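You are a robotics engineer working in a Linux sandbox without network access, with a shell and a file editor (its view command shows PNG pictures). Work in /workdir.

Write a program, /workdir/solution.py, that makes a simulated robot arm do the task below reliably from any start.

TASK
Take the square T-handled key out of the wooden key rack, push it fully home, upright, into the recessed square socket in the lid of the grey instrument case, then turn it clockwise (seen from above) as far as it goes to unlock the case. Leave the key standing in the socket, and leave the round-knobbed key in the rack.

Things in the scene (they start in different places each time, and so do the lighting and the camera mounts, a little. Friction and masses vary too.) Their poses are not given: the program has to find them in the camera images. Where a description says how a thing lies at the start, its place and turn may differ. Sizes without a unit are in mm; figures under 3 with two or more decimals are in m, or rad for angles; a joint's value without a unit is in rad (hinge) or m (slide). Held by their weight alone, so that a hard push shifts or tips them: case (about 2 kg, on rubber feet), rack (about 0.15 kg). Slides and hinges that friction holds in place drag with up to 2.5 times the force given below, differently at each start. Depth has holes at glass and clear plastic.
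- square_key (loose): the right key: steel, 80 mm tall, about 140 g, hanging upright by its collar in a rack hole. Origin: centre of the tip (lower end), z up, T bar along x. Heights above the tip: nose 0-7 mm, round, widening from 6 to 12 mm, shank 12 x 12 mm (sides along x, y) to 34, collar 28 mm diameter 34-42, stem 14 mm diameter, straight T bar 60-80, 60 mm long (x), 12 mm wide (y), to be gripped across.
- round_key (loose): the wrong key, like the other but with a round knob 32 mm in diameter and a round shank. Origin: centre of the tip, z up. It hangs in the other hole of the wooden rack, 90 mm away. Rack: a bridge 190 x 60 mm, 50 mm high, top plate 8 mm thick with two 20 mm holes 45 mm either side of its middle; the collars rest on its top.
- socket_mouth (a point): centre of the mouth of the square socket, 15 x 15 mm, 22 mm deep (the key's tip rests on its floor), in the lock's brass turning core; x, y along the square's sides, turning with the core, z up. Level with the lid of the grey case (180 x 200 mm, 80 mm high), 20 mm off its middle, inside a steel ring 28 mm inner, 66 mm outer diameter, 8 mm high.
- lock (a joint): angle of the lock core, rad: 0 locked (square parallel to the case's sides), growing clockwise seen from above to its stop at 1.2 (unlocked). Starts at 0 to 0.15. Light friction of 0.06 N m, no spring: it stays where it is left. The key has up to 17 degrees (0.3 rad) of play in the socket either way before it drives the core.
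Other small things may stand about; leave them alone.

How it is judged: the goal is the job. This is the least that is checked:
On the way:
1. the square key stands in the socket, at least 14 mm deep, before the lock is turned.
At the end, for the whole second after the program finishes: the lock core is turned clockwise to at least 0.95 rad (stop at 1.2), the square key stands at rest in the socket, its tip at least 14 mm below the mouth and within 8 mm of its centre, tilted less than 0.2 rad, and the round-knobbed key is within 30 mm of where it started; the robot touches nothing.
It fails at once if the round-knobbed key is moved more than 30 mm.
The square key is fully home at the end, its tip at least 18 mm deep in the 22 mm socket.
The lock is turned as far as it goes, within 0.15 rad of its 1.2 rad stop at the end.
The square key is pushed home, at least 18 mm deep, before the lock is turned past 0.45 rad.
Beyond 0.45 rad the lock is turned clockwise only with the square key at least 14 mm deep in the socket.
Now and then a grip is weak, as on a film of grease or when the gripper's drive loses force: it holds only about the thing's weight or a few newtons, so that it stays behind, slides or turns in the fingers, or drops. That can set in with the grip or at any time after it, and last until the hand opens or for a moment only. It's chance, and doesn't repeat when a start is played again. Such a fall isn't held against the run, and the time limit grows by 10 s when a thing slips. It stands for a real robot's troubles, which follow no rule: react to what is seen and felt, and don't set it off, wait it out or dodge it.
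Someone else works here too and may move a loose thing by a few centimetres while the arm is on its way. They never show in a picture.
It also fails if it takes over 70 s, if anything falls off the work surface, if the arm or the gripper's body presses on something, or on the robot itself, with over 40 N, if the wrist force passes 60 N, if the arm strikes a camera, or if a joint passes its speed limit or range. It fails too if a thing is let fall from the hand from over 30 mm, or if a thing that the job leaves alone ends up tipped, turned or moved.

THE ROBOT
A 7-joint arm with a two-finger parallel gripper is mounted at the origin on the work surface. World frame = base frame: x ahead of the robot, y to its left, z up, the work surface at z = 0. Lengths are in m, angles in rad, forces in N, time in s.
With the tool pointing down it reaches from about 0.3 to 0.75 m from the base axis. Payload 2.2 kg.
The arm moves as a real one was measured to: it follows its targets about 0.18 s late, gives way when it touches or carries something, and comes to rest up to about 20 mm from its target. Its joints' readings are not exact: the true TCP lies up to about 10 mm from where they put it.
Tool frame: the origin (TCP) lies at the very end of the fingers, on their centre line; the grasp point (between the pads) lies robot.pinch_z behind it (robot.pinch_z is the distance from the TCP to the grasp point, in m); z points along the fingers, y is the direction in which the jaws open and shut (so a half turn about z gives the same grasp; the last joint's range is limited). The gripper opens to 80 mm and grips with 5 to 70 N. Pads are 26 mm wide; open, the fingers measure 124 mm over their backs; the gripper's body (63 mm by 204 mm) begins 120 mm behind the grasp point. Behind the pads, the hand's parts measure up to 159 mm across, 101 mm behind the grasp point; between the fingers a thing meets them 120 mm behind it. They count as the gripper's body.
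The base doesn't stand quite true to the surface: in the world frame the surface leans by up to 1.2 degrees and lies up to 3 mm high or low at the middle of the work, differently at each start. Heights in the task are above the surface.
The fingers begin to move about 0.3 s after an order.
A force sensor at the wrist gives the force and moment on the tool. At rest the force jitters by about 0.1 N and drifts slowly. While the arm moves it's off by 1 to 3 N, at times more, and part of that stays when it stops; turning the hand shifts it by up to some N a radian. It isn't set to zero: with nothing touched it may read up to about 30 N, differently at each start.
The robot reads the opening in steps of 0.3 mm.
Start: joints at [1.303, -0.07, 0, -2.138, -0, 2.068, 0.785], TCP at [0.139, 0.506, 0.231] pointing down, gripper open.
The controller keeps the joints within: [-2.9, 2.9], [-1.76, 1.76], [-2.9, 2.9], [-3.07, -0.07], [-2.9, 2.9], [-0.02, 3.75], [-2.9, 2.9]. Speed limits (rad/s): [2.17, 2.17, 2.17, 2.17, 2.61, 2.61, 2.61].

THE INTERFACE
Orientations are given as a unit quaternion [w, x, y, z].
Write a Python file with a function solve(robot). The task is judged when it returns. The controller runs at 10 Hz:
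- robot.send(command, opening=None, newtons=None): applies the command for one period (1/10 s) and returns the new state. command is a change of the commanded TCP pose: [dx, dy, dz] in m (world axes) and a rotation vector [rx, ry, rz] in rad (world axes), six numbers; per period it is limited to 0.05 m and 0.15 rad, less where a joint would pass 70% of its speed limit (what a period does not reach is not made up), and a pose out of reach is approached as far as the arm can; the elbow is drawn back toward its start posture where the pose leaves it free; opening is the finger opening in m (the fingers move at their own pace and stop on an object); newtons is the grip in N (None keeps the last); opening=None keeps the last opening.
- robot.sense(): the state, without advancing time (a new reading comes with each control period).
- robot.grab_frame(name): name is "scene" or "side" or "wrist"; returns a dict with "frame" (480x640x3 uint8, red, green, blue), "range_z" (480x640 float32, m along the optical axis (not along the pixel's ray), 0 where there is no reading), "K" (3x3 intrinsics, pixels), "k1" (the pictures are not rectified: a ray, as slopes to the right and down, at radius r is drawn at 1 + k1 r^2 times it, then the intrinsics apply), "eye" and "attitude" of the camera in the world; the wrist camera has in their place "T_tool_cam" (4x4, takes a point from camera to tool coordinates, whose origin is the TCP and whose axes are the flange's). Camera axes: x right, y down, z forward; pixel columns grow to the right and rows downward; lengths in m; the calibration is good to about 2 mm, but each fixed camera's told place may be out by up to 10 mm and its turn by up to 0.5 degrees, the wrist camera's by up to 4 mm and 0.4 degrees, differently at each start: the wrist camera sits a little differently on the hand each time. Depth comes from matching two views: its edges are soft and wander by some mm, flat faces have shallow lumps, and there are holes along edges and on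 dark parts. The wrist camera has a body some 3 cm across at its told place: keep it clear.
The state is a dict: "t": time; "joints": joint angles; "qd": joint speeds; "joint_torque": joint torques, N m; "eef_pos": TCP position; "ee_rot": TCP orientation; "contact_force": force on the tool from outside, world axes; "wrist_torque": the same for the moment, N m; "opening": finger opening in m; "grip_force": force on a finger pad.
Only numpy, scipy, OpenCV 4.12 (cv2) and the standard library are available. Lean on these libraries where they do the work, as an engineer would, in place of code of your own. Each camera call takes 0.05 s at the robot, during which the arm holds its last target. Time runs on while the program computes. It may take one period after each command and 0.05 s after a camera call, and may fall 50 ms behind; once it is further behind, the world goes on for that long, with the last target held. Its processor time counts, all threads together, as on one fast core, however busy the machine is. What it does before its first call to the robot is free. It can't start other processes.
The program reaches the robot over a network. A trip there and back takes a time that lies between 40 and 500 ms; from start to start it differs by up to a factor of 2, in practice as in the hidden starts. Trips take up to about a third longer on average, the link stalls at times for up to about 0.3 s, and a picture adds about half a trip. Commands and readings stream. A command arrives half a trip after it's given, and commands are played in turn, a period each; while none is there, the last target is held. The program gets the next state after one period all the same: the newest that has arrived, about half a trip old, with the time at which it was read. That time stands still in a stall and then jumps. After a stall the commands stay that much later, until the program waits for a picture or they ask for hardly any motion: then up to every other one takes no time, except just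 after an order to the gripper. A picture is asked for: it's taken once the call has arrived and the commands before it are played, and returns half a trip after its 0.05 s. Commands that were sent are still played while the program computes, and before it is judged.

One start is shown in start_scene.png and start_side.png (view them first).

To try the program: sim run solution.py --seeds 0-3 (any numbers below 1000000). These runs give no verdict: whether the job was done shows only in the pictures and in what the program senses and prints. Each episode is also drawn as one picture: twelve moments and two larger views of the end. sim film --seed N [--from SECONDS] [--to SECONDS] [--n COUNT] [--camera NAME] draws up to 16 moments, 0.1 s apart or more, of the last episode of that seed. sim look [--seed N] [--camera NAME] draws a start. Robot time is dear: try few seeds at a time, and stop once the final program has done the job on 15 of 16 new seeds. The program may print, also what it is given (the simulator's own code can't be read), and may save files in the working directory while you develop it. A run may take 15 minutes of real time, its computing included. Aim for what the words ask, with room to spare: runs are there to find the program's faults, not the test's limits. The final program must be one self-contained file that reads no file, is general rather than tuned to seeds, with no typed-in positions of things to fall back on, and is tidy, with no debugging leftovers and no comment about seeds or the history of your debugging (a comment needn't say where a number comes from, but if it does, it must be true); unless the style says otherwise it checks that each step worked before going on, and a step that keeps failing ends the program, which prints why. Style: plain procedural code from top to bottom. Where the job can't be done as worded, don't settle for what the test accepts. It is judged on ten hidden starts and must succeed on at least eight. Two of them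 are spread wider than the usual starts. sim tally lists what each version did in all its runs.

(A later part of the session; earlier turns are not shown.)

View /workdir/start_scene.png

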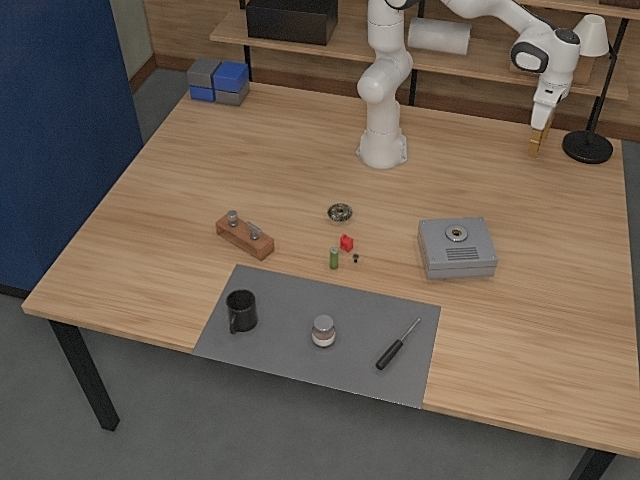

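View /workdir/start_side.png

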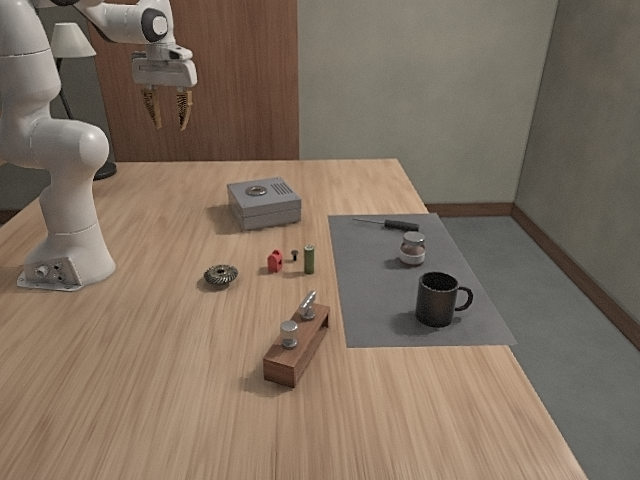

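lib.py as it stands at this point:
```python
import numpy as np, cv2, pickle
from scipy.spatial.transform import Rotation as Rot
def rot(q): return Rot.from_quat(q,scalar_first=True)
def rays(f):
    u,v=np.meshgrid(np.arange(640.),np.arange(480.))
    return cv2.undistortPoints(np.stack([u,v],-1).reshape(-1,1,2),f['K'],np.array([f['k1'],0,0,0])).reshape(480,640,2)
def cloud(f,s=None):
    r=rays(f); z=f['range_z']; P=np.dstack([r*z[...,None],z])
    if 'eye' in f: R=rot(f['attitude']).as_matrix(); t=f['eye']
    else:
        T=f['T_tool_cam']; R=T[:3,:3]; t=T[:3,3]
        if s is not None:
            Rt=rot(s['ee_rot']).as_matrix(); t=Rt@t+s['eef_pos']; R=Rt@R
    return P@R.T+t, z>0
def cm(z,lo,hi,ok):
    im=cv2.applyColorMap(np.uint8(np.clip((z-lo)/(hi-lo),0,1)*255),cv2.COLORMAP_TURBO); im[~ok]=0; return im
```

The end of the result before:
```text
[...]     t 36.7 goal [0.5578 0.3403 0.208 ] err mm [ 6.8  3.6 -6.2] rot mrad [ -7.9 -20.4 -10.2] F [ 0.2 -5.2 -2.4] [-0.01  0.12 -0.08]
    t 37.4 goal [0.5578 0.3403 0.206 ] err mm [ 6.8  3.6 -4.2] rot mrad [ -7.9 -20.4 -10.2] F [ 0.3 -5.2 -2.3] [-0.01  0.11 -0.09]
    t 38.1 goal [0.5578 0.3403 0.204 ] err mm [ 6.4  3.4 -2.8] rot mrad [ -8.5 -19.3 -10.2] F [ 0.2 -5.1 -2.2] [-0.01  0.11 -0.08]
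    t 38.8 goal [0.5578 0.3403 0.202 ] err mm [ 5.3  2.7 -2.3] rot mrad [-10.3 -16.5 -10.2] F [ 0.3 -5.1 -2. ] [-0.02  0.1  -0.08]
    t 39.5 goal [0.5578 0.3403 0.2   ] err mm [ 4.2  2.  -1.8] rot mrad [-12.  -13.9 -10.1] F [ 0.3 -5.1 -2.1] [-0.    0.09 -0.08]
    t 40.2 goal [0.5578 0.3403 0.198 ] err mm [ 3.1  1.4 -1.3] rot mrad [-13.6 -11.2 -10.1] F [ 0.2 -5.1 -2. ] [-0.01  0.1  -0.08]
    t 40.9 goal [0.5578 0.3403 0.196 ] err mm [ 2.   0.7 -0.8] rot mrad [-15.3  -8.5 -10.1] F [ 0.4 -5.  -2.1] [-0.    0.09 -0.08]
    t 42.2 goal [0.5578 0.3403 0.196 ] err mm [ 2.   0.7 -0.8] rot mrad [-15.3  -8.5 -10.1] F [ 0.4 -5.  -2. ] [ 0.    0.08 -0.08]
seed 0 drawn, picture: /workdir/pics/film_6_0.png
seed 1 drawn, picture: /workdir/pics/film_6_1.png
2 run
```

```bash
cd /workdir; python3 -c "
from lib import *
for n in ('27497','7688'):
  o=pickle.load(open(f'd/run_{n}.pkl','rb')); a=[];b=[]
  for nm,f,s,i in o['frames'][3:]:
    P,ok=cloud(f,s); a.append(f['frame'][...,::-1]); b.append(cm(P[...,2],.04,.12,ok))
  cv2.imwrite(f'm{n}.png',np.vstack([np.hstack(a[:3]),np.hstack(b[:3]),np.hstack(a[3:6]),np.hstack(b[3:6])]))
"
```

View /workdir/m27497.png

View /workdir/m7688.png

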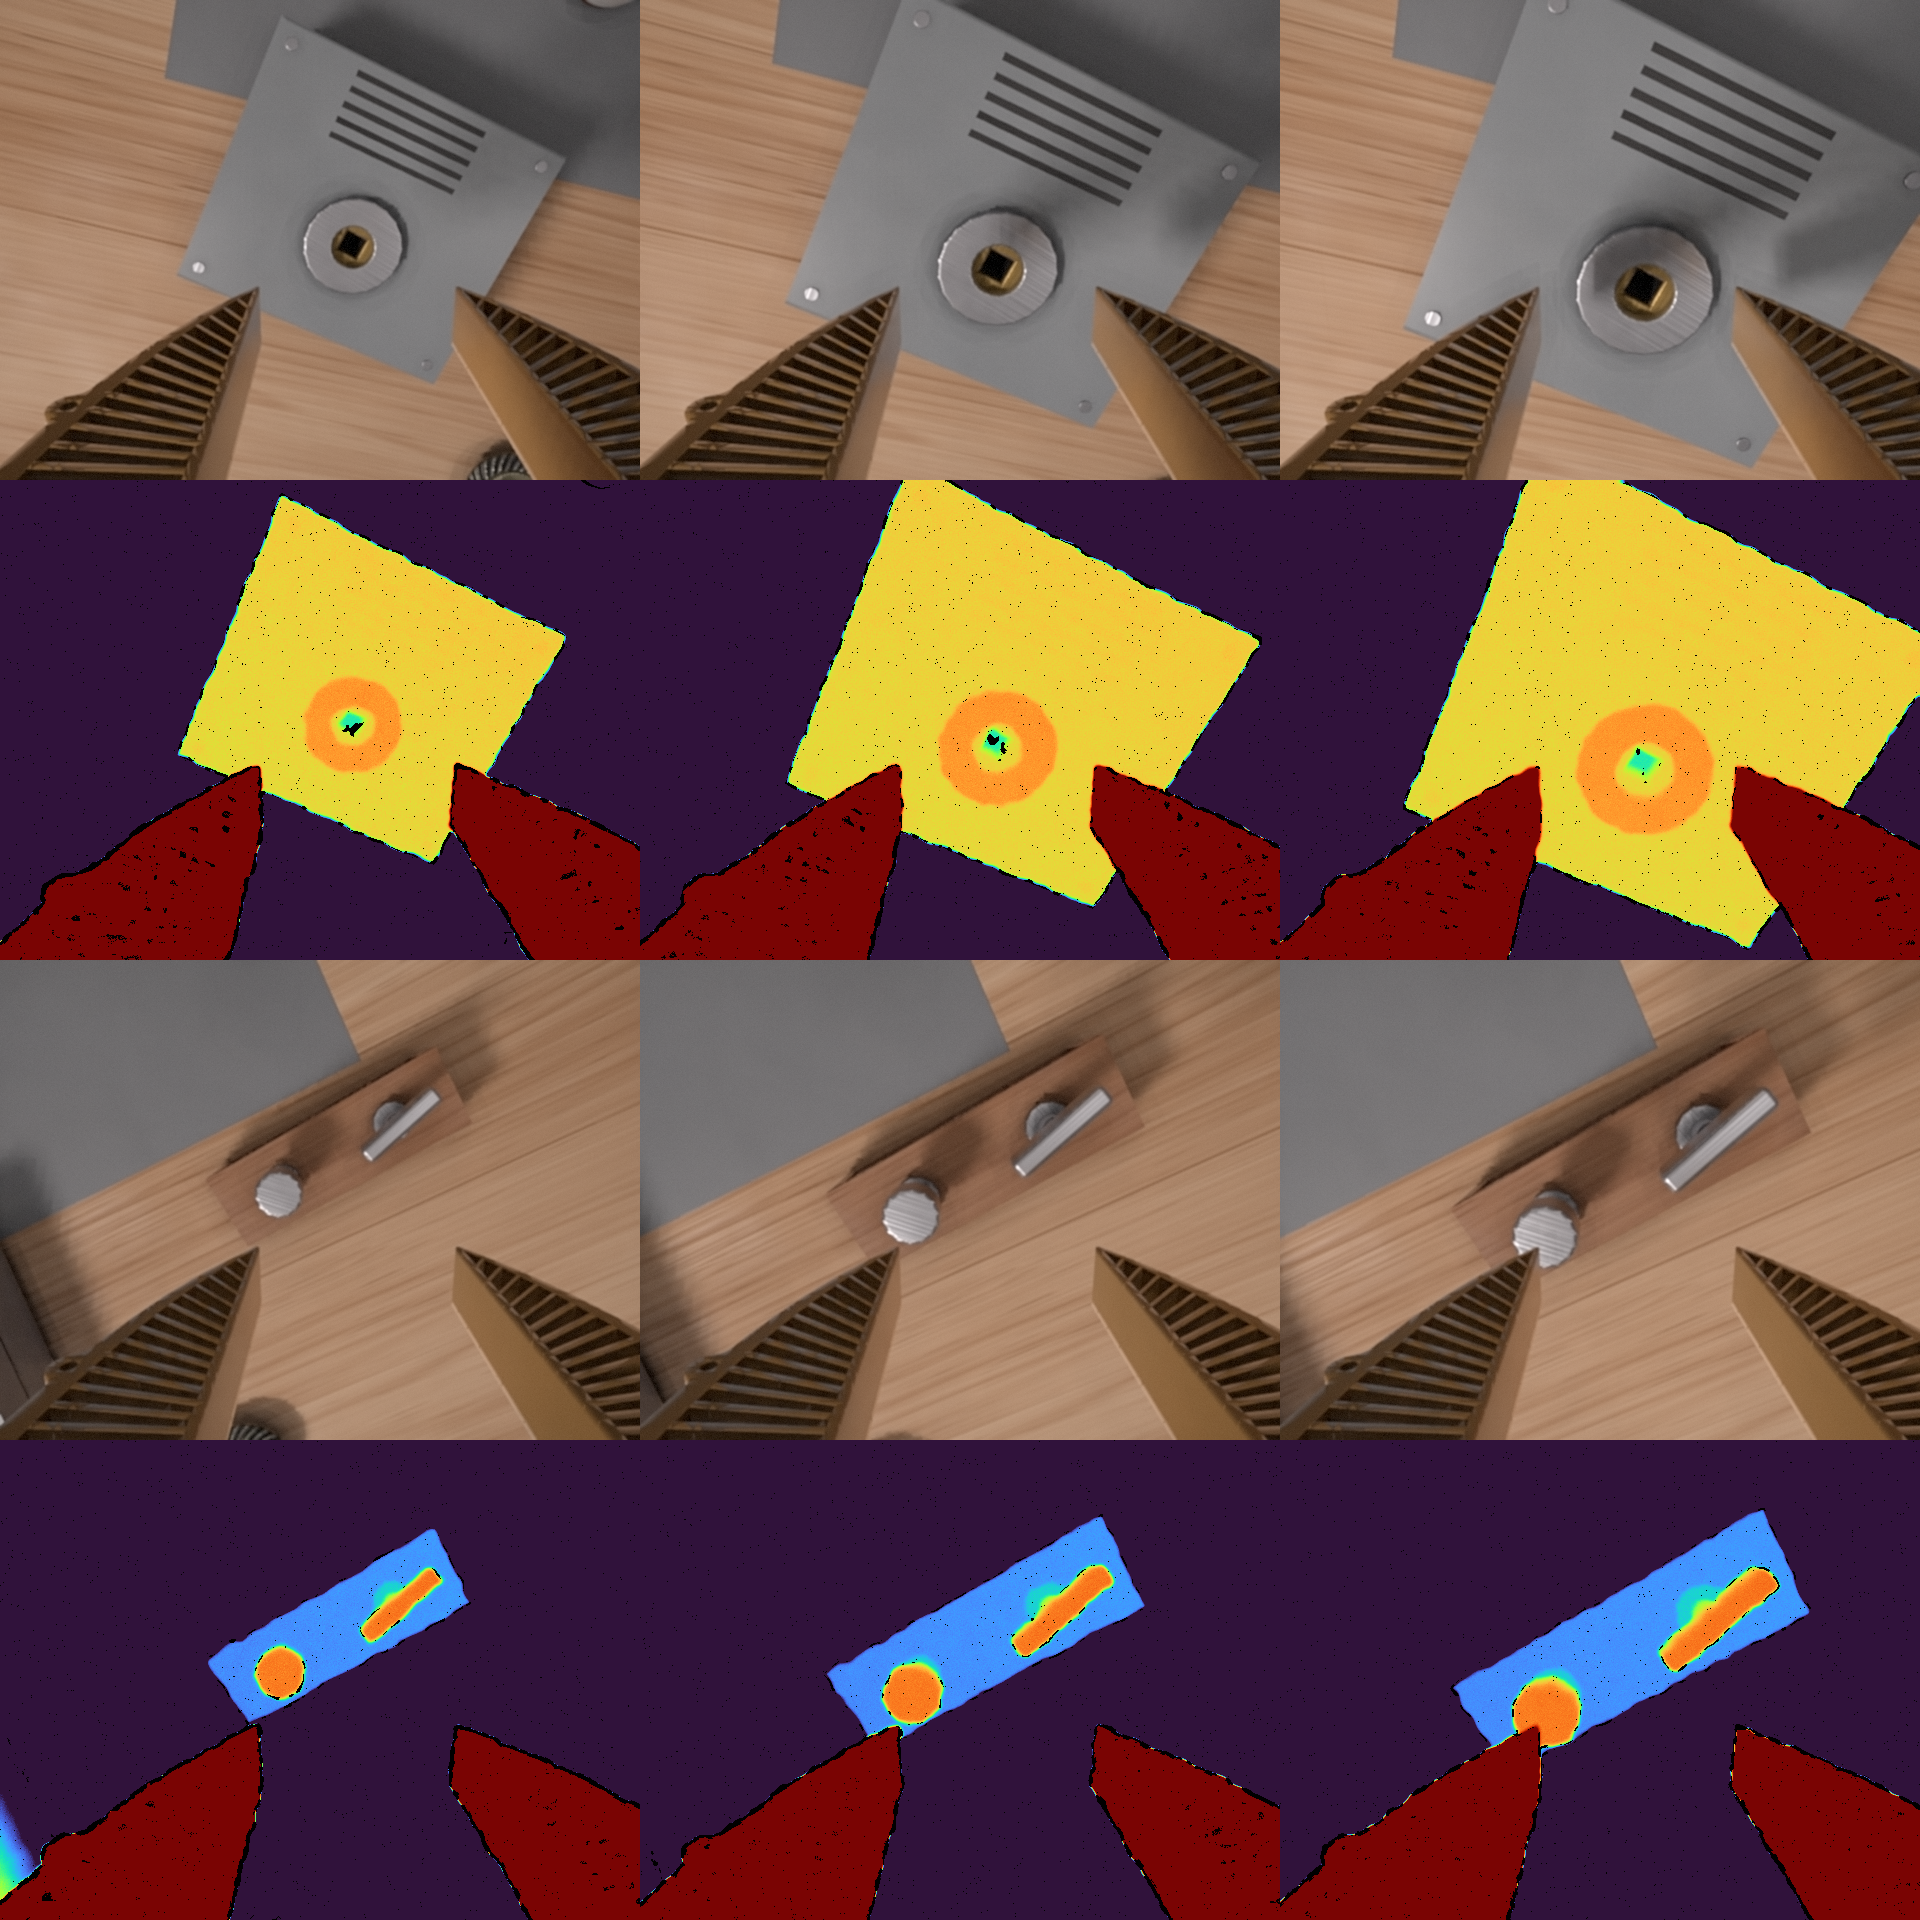

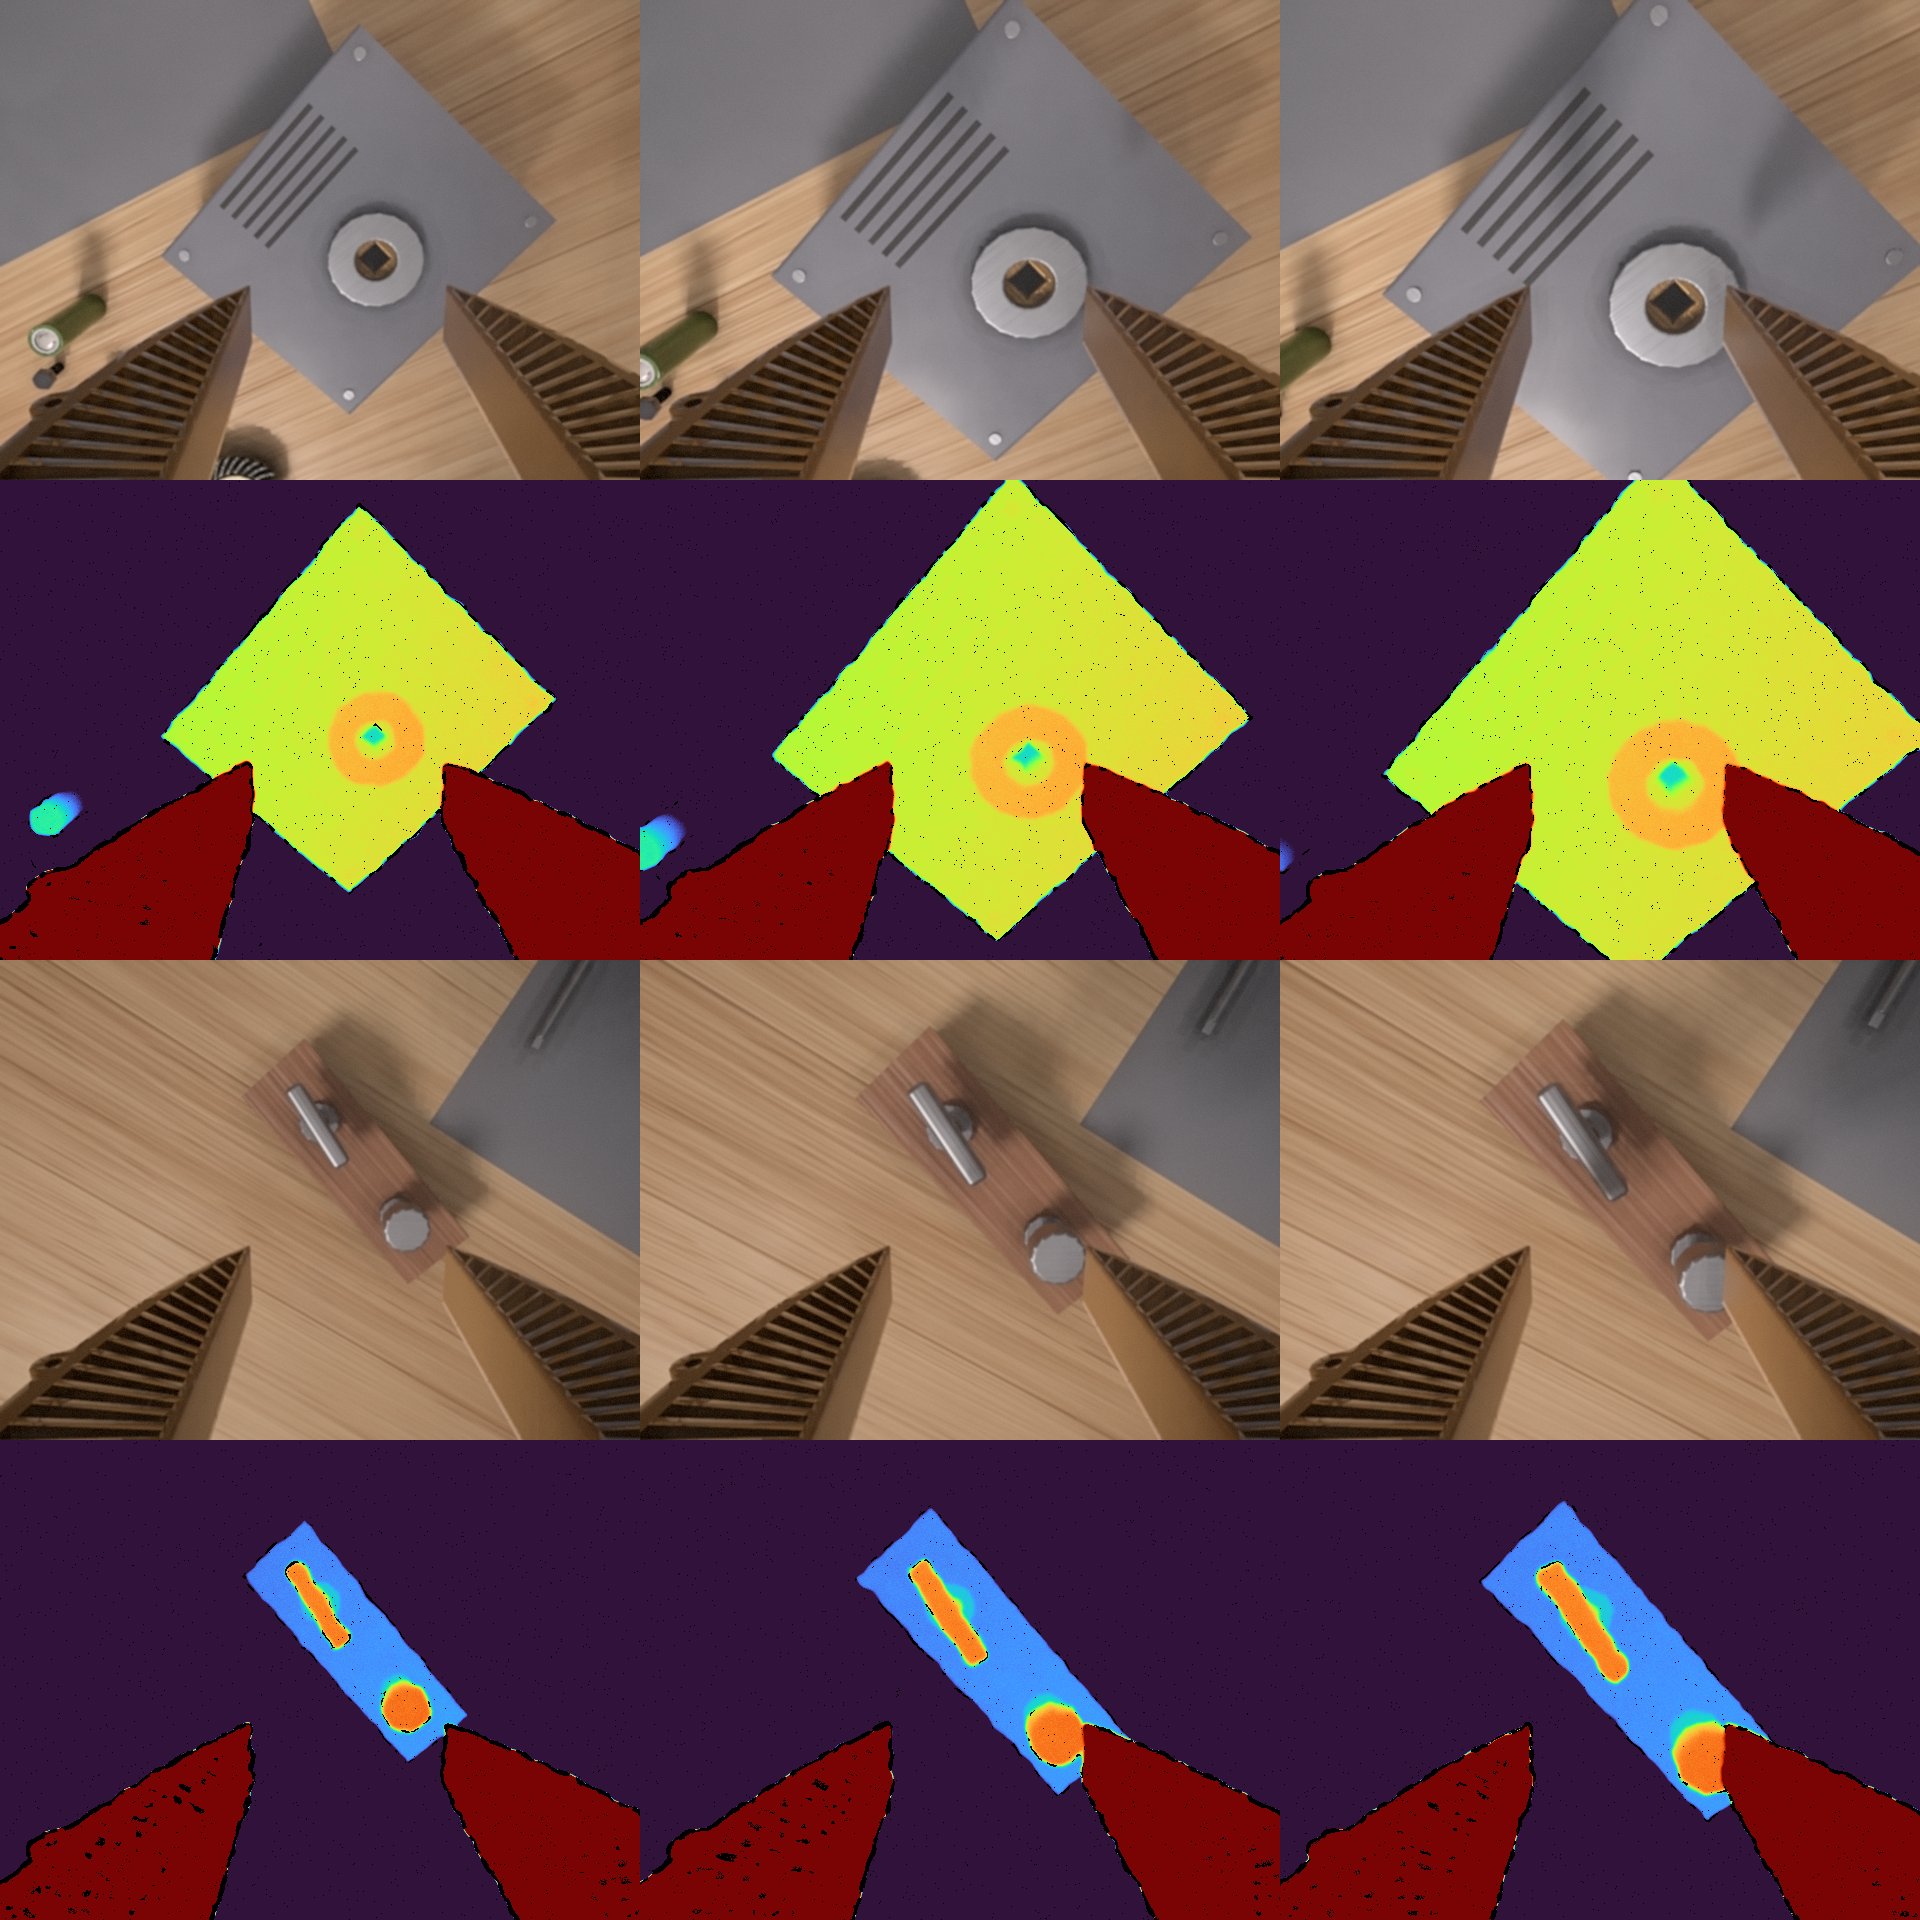

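```bash
cd /workdir; cat > a.py <<'E'
from lib import *
import glob
np.set_printoptions(precision=1,suppress=True,linewidth=200)
fs=[pickle.load(open(n,'rb'))['wrist'] for n in sorted(glob.glob('d/first*'))]
for n in ('27497','7688'):
  o=pickle.load(open(f'd/run_{n}.pkl','rb')); fs+= [o['frames'][3][1],o['frames'][6][1],o['frames'][-1][1]]
ims=[]
for f in fs:
    P,ok=cloud(f); P=P[ok]*1e3; P=P[(P[:,2]<15)]
    im=np.zeros((500,900,3),np.uint8)
    for p in P[::1]:
        a=int(250+p[1]*4); b=int(400+p[2]*4); c=int(700+p[0]*4)
        if 0<=b<500:
            if 0<=a<500: im[b,a]=255
            if 500<=c<900: im[b,c]=(255,255,0) if p[1]>0 else (0,0,255)
    cv2.line(im,(0,400),(900,400),(0,255,0));cv2.line(im,(250,0),(250,500),(0,255,0));cv2.line(im,(700,0),(700,500),(0,255,0))
    ims.append(im)
cv2.imwrite('m.png',np.vstack([np.hstack(ims[0:2]),np.hstack(ims[2:4]),np.hstack([ims[6],ims[9]])]))
cv2.imwrite('m2.png',np.hstack([fs[6]['frame'],fs[9]['frame']])[...,::-1])
o=pickle.load(open(f'd/run_27497.pkl','rb'))
c=np.zeros(3)
for i,(cmd,op,n,s) in enumerate(o['log'][:100]):
    c+=cmd[:3]; print(i,round(s['t'],2),c*1e3+[138.8,505.7,228.1],s['eef_pos']*1e3,s['contact_force'])
print([(n,s['t'],i) for n,f,s,i in o['frames']])
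print([(round(s['t'],2),s['opening'],s['grip_force']) for _,_,_,s in o['log'][-13:]])
E
python3 a.py
```

View /workdir/m.png

View /workdir/m2.png

```text
0 0.75 [140.2 504.5 228.1] [138.8 505.7 228.1] [ 2.8  5.2 -8.7]
1 0.85 [144.2 501.1 228. ] [138.8 505.7 228.1] [ 2.7  5.2 -8.8]
2 0.95 [150.6 495.6 227.9] [138.8 505.7 228.1] [ 2.5  5.1 -8.9]
3 1.05 [159.4 488.2 227.7] [140.1 505.2 227.9] [ 2.1  5.7 -8.6]
4 1.15 [170.1 479.  227.5] [144.5 503.1 227. ] [ 2.5  5.7 -8.7]
5 1.25 [182.8 468.2 227.3] [152.4 498.8 225.1] [ 2.   5.8 -8.8]
6 1.35 [197.1 455.9 227. ] [162.5 492.3 223.4] [  1.8   6.8 -10.5]
7 1.45 [213.  442.4 226.7] [174.4 483.3 222.6] [ 2.4  4.4 -9.1]
8 1.55 [230.2 427.7 226.4] [187.9 472.3 222.5] [ 2.3  6.6 -8.5]
9 1.65 [248.5 412.1 226. ] [202.8 459.4 222.9] [ 2.9  6.4 -7.5]
10 1.75 [267.7 395.7 225.6] [219.4 444.9 223.3] [ 2.5  6.6 -9.1]
11 1.85 [287.7 378.6 225.3] [237.4 429.4 223.4] [ 3.7  4.9 -9.5]
12 1.95 [308.3 361.1 224.9] [256.4 412.9 223.3] [ 4.8  5.2 -9.7]
13 2.05 [329.2 343.2 224.5] [276.1 395.7 222.9] [ 4.9  5.7 -8.4]
14 2.15 [350.3 325.2 224.1] [296.4 377.9 222.5] [ 2.1  6.2 -9.5]
15 2.25 [371.4 307.2 223.7] [317.  359.7 222.1] [ 4.1  5.  -7.5]
16 2.35 [392.4 289.3 223.3] [337.5 341.2 221.9] [ 3.5  5.6 -9.5]
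17 2.45 [412.9 271.8 222.9] [357.2 322.1 221.8] [ 3.3  6.3 -9.5]
18 2.55 [432.9 254.7 222.5] [375.6 302.7 221.7] [ 3.2  5.1 -8.7]
19 2.65 [452.1 238.3 222.1] [392.9 283.3 221.7] [ 3.8  4.6 -8.6]
20 2.75 [470.4 222.7 221.8] [410.5 264.7 221.8] [  4.5   6.2 -10.6]
21 2.85 [487.6 208.  221.4] [429.  247.  222.1] [ 4.1  3.4 -7.7]
22 2.95 [503.5 194.5 221.1] [447.7 230.  221.9] [ 4.5  4.8 -8. ]
23 3.05 [517.8 182.2 220.9] [466.1 213.8 221.5] [ 3.2  3.2 -7.2]
24 3.15 [530.5 171.4 220.6] [483.4 199.1 220.8] [ 4.2  4.8 -9.1]
25 3.25 [541.3 162.2 220.4] [499.3 186.4 220. ] [ 3.9  4.  -8.3]
26 3.35 [550.  154.8 220.3] [513.8 175.3 219.2] [ 3.3  2.8 -8.6]
27 3.45 [556.4 149.3 220.1] [526.9 165.6 218.6] [ 3.3  4.3 -7.7]
28 3.55 [560.4 145.9 220.1] [538.2 157.2 217.9] [ 4.4  3.4 -9.9]
29 3.65 [561.8 144.7 220. ] [547.6 150.3 217.4] [ 3.3  4.2 -9.5]
30 3.75 [561.8 144.7 220. ] [554.4 144.9 216.9] [ 4.   4.2 -9.1]
31 3.85 [561.8 144.7 220. ] [558.4 141.9 216.5] [ 4.4  4.1 -8.7]
32 3.95 [561.8 144.7 220. ] [560.1 141.2 216.4] [ 3.7  4.6 -9. ]
33 4.05 [561.8 144.7 220. ] [560.4 142.  216.5] [ 3.7  4.6 -8.8]
34 4.15 [561.8 144.7 220. ] [560.3 142.9 216.7] [ 3.7  4.4 -8.9]
35 4.25 [561.8 144.7 220. ] [560.2 143.4 216.7] [ 3.7  4.4 -8.7]
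36 4.35 [561.8 144.7 220. ] [560.2 143.6 216.7] [ 3.7  4.4 -9. ]
37 4.45 [561.8 144.7 220. ] [560.3 143.7 216.6] [ 3.7  4.6 -9.1]
38 4.74 [561.8 144.7 218.3] [560.3 144.  216.5] [ 3.6  4.4 -8.8]
39 4.84 [561.8 144.7 213.8] [560.3 144.  216.5] [ 3.6  4.4 -8.8]
40 4.94 [561.8 144.7 207.1] [560.2 144.3 216.3] [ 3.8  4.5 -8.5]
41 5.04 [561.8 144.7 198.9] [559.9 144.3 215.2] [ 3.5  4.2 -8.6]
42 5.14 [561.8 144.7 190. ] [559.3 144.  212. ] [ 2.5  4.  -9.8]
43 5.24 [561.8 144.7 181.1] [558.7 143.5 206.6] [ 3.9  3.6 -8.1]
44 5.34 [561.8 144.7 173. ] [559.6 143.3 199.2] [ 3.7  4.5 -8.3]
45 5.44 [561.8 144.7 166.3] [560.5 143.2 190. ] [ 3.5  4.5 -8.4]
46 5.54 [561.8 144.7 161.7] [560.9 143.1 180.4] [ 3.6  4.8 -8. ]
47 5.64 [561.8 144.7 160. ] [560.9 142.9 171.8] [ 2.9  4.4 -9.1]
48 5.74 [561.8 144.7 160. ] [560.8 142.7 165.1] [ 4.   4.  -8.4]
49 5.84 [561.8 144.7 160. ] [560.7 142.7 161.1] [ 4.   4.2 -9.4]
50 5.94 [561.8 144.7 160. ] [560.6 142.8 159.8] [ 3.9  4.4 -8.9]
51 6.04 [561.8 144.7 160. ] [560.7 143.  159.7] [ 3.8  4.4 -8.7]
52 6.14 [561.8 144.7 160. ] [560.7 143.1 159.6] [ 3.6  4.6 -8.7]
53 6.24 [561.8 144.7 160. ] [560.7 143.3 159.6] [ 3.6  4.5 -8.8]
54 6.34 [561.8 144.7 160. ] [560.7 143.5 159.5] [ 3.7  4.5 -8.7]
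55 6.44 [561.8 144.7 160. ] [560.6 143.7 159.4] [ 3.6  4.5 -8.9]
56 6.72 [561.8 144.7 159. ] [560.6 144.  159.3] [ 3.8  4.5 -8.7]
57 6.83 [561.8 144.7 156.4] [560.6 144.  159.3] [ 3.8  4.5 -8.7]
58 6.92 [561.8 144.7 152.5] [560.6 144.2 159.3] [ 3.5  4.7 -8.6]
59 7.03 [561.8 144.7 147.7] [560.7 144.4 158.8] [ 3.7  4.4 -8.5]
60 7.12 [561.8 144.7 142.5] [560.5 144.5 157. ] [ 3.4  4.8 -7.9]
61 7.22 [561.8 144.7 137.3] [560.4 144.4 153.4] [ 3.8  4.7 -8.6]
62 7.33 [561.8 144.7 132.6] [560.2 144.4 148.6] [ 4.2  4.7 -8.6]
63 7.42 [561.8 144.7 128.7] [560.2 144.3 143.1] [ 3.1  4.9 -8.5]
64 7.53 [561.8 144.7 126. ] [560.2 144.3 137.5] [ 3.8  5.  -8.9]
65 7.62 [561.8 144.7 125. ] [560.2 144.3 132.6] [ 3.4  4.6 -9.5]
66 7.72 [561.8 144.7 125. ] [560.2 144.3 128.7] [ 3.3  4.9 -9.4]
67 7.83 [561.8 144.7 125. ] [560.2 144.4 126.3] [ 3.8  4.8 -9.1]
68 7.92 [561.8 144.7 125. ] [560.2 144.5 125.5] [ 3.8  4.8 -8.6]
69 8.03 [561.8 144.7 125. ] [560.3 144.6 125.5] [ 3.7  4.5 -8.8]
70 8.12 [561.8 144.7 125. ] [560.3 144.7 125.5] [ 3.7  4.6 -8.6]
71 8.22 [561.8 144.7 125. ] [560.2 144.8 125.4] [ 3.7  4.5 -8.5]
72 8.32 [561.8 144.7 125. ] [560.2 144.9 125.4] [ 3.7  4.2 -8.5]
73 8.43 [561.8 144.7 125. ] [560.2 145.  125.4] [ 3.7  4.4 -8.6]
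74 8.71 [561.8 144.7 127.1] [560.1 145.2 125.3] [ 3.7  4.3 -8.6]
75 8.81 [561.8 144.7 132.8] [560.1 145.3 125.3] [ 3.7  4.4 -8.7]
76 8.91 [561.8 144.7 141.2] [560.1 145.4 125.3] [ 3.6  4.4 -8.7]
77 9.01 [561.8 144.7 151.4] [560.1 145.5 125.5] [ 3.7  4.4 -8.8]
78 9.11 [561.8 144.7 162.5] [561.1 145.9 128.1] [ 2.9  4.2 -9.6]
79 9.21 [561.8 144.7 173.6] [563.  146.7 134.6] [  2.9   3.4 -10.4]
80 9.31 [561.8 144.7 183.8] [563.7 147.2 144.7] [ 3.5  3.8 -9.7]
81 9.41 [561.8 144.7 192.2] [563.8 147.6 156.5] [ 3.2  4.3 -7.4]
82 9.51 [561.8 144.7 197.9] [563.7 147.8 168.5] [ 2.9  4.7 -8.8]
83 9.61 [561.8 144.7 200. ] [563.6 148.  179.1] [ 5.1  4.  -7. ]
84 9.71 [561.8 144.7 200. ] [563.4 148.2 187.4] [ 3.3  4.4 -8.8]
85 9.81 [561.8 144.7 200. ] [563.4 148.3 192.4] [ 3.6  4.3 -8.4]
86 9.91 [561.8 144.7 200. ] [563.5 148.4 194.1] [ 3.5  4.5 -8.5]
87 10.01 [561.8 144.7 200. ] [563.4 148.4 194.1] [ 3.5  4.5 -8.9]
88 10.11 [561.8 144.7 200. ] [563.3 148.4 194.1] [ 3.6  4.4 -8.8]
89 10.21 [561.8 144.7 200. ] [563.3 148.4 194. ] [ 3.6  4.5 -8.8]
90 10.31 [561.8 144.7 200. ] [563.3 148.5 194. ] [ 3.7  4.3 -8.9]
91 10.41 [561.8 144.7 200. ] [563.2 148.5 194. ] [ 3.6  4.5 -8.8]
92 10.51 [561.8 143.3 200.1] [563.2 148.5 194. ] [ 3.7  4.5 -8.8]
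93 10.61 [561.7 139.5 200.3] [563.2 148.5 194. ] [ 3.6  4.4 -8.9]
94 10.71 [561.6 133.2 200.6] [563.3 148.1 194. ] [ 3.8  4.5 -8.5]
95 10.81 [561.4 124.8 201. ] [563.7 146.3 194. ] [ 3.2  4.2 -8.7]
96 10.91 [561.2 114.4 201.5] [564.5 142.5 193.9] [ 4.4  4.4 -8.9]
97 11.01 [560.9 102.2 202.1] [565.7 136.3 193.9] [ 3.7  4.6 -8.8]
98 11.11 [560.6  88.3 202.8] [567.2 127.9 194.4] [ 3.8  3.9 -9.5]
99 11.21 [560.3  73.  203.5] [568.9 117.  195.5] [ 3.1  6.1 -9.7]
[('scene', 0.1417, 0), ('side', 0.4667, 0), ('wrist', 0.65, 0), ('wrist', 4.6417, 38), ('wrist', 6.625, 56), ('wrist', 8.6083, 74), ('wrist', 14.4, 130), ('wrist', 16.3833, 148), ('wrist', 18.3667, 166), ('wrist', 42.675, 407)]
[(41.27, 0.08046, 0.0), (41.37, 0.08046, 0.0), (41.47, 0.08046, 0.0), (41.57, 0.08046, 0.0), (41.67, 0.07587, 0.0), (41.77, 0.06642, 0.0), (41.87, 0.05643, 0.0), (41.97, 0.04644, 0.0), (42.07, 0.03645, 0.0), (42.17, 0.02646, 0.0), (42.27, 0.01647, 0.0), (42.37, 0.01242, 0.0), (42.47, 0.01215, 0.0)]
```

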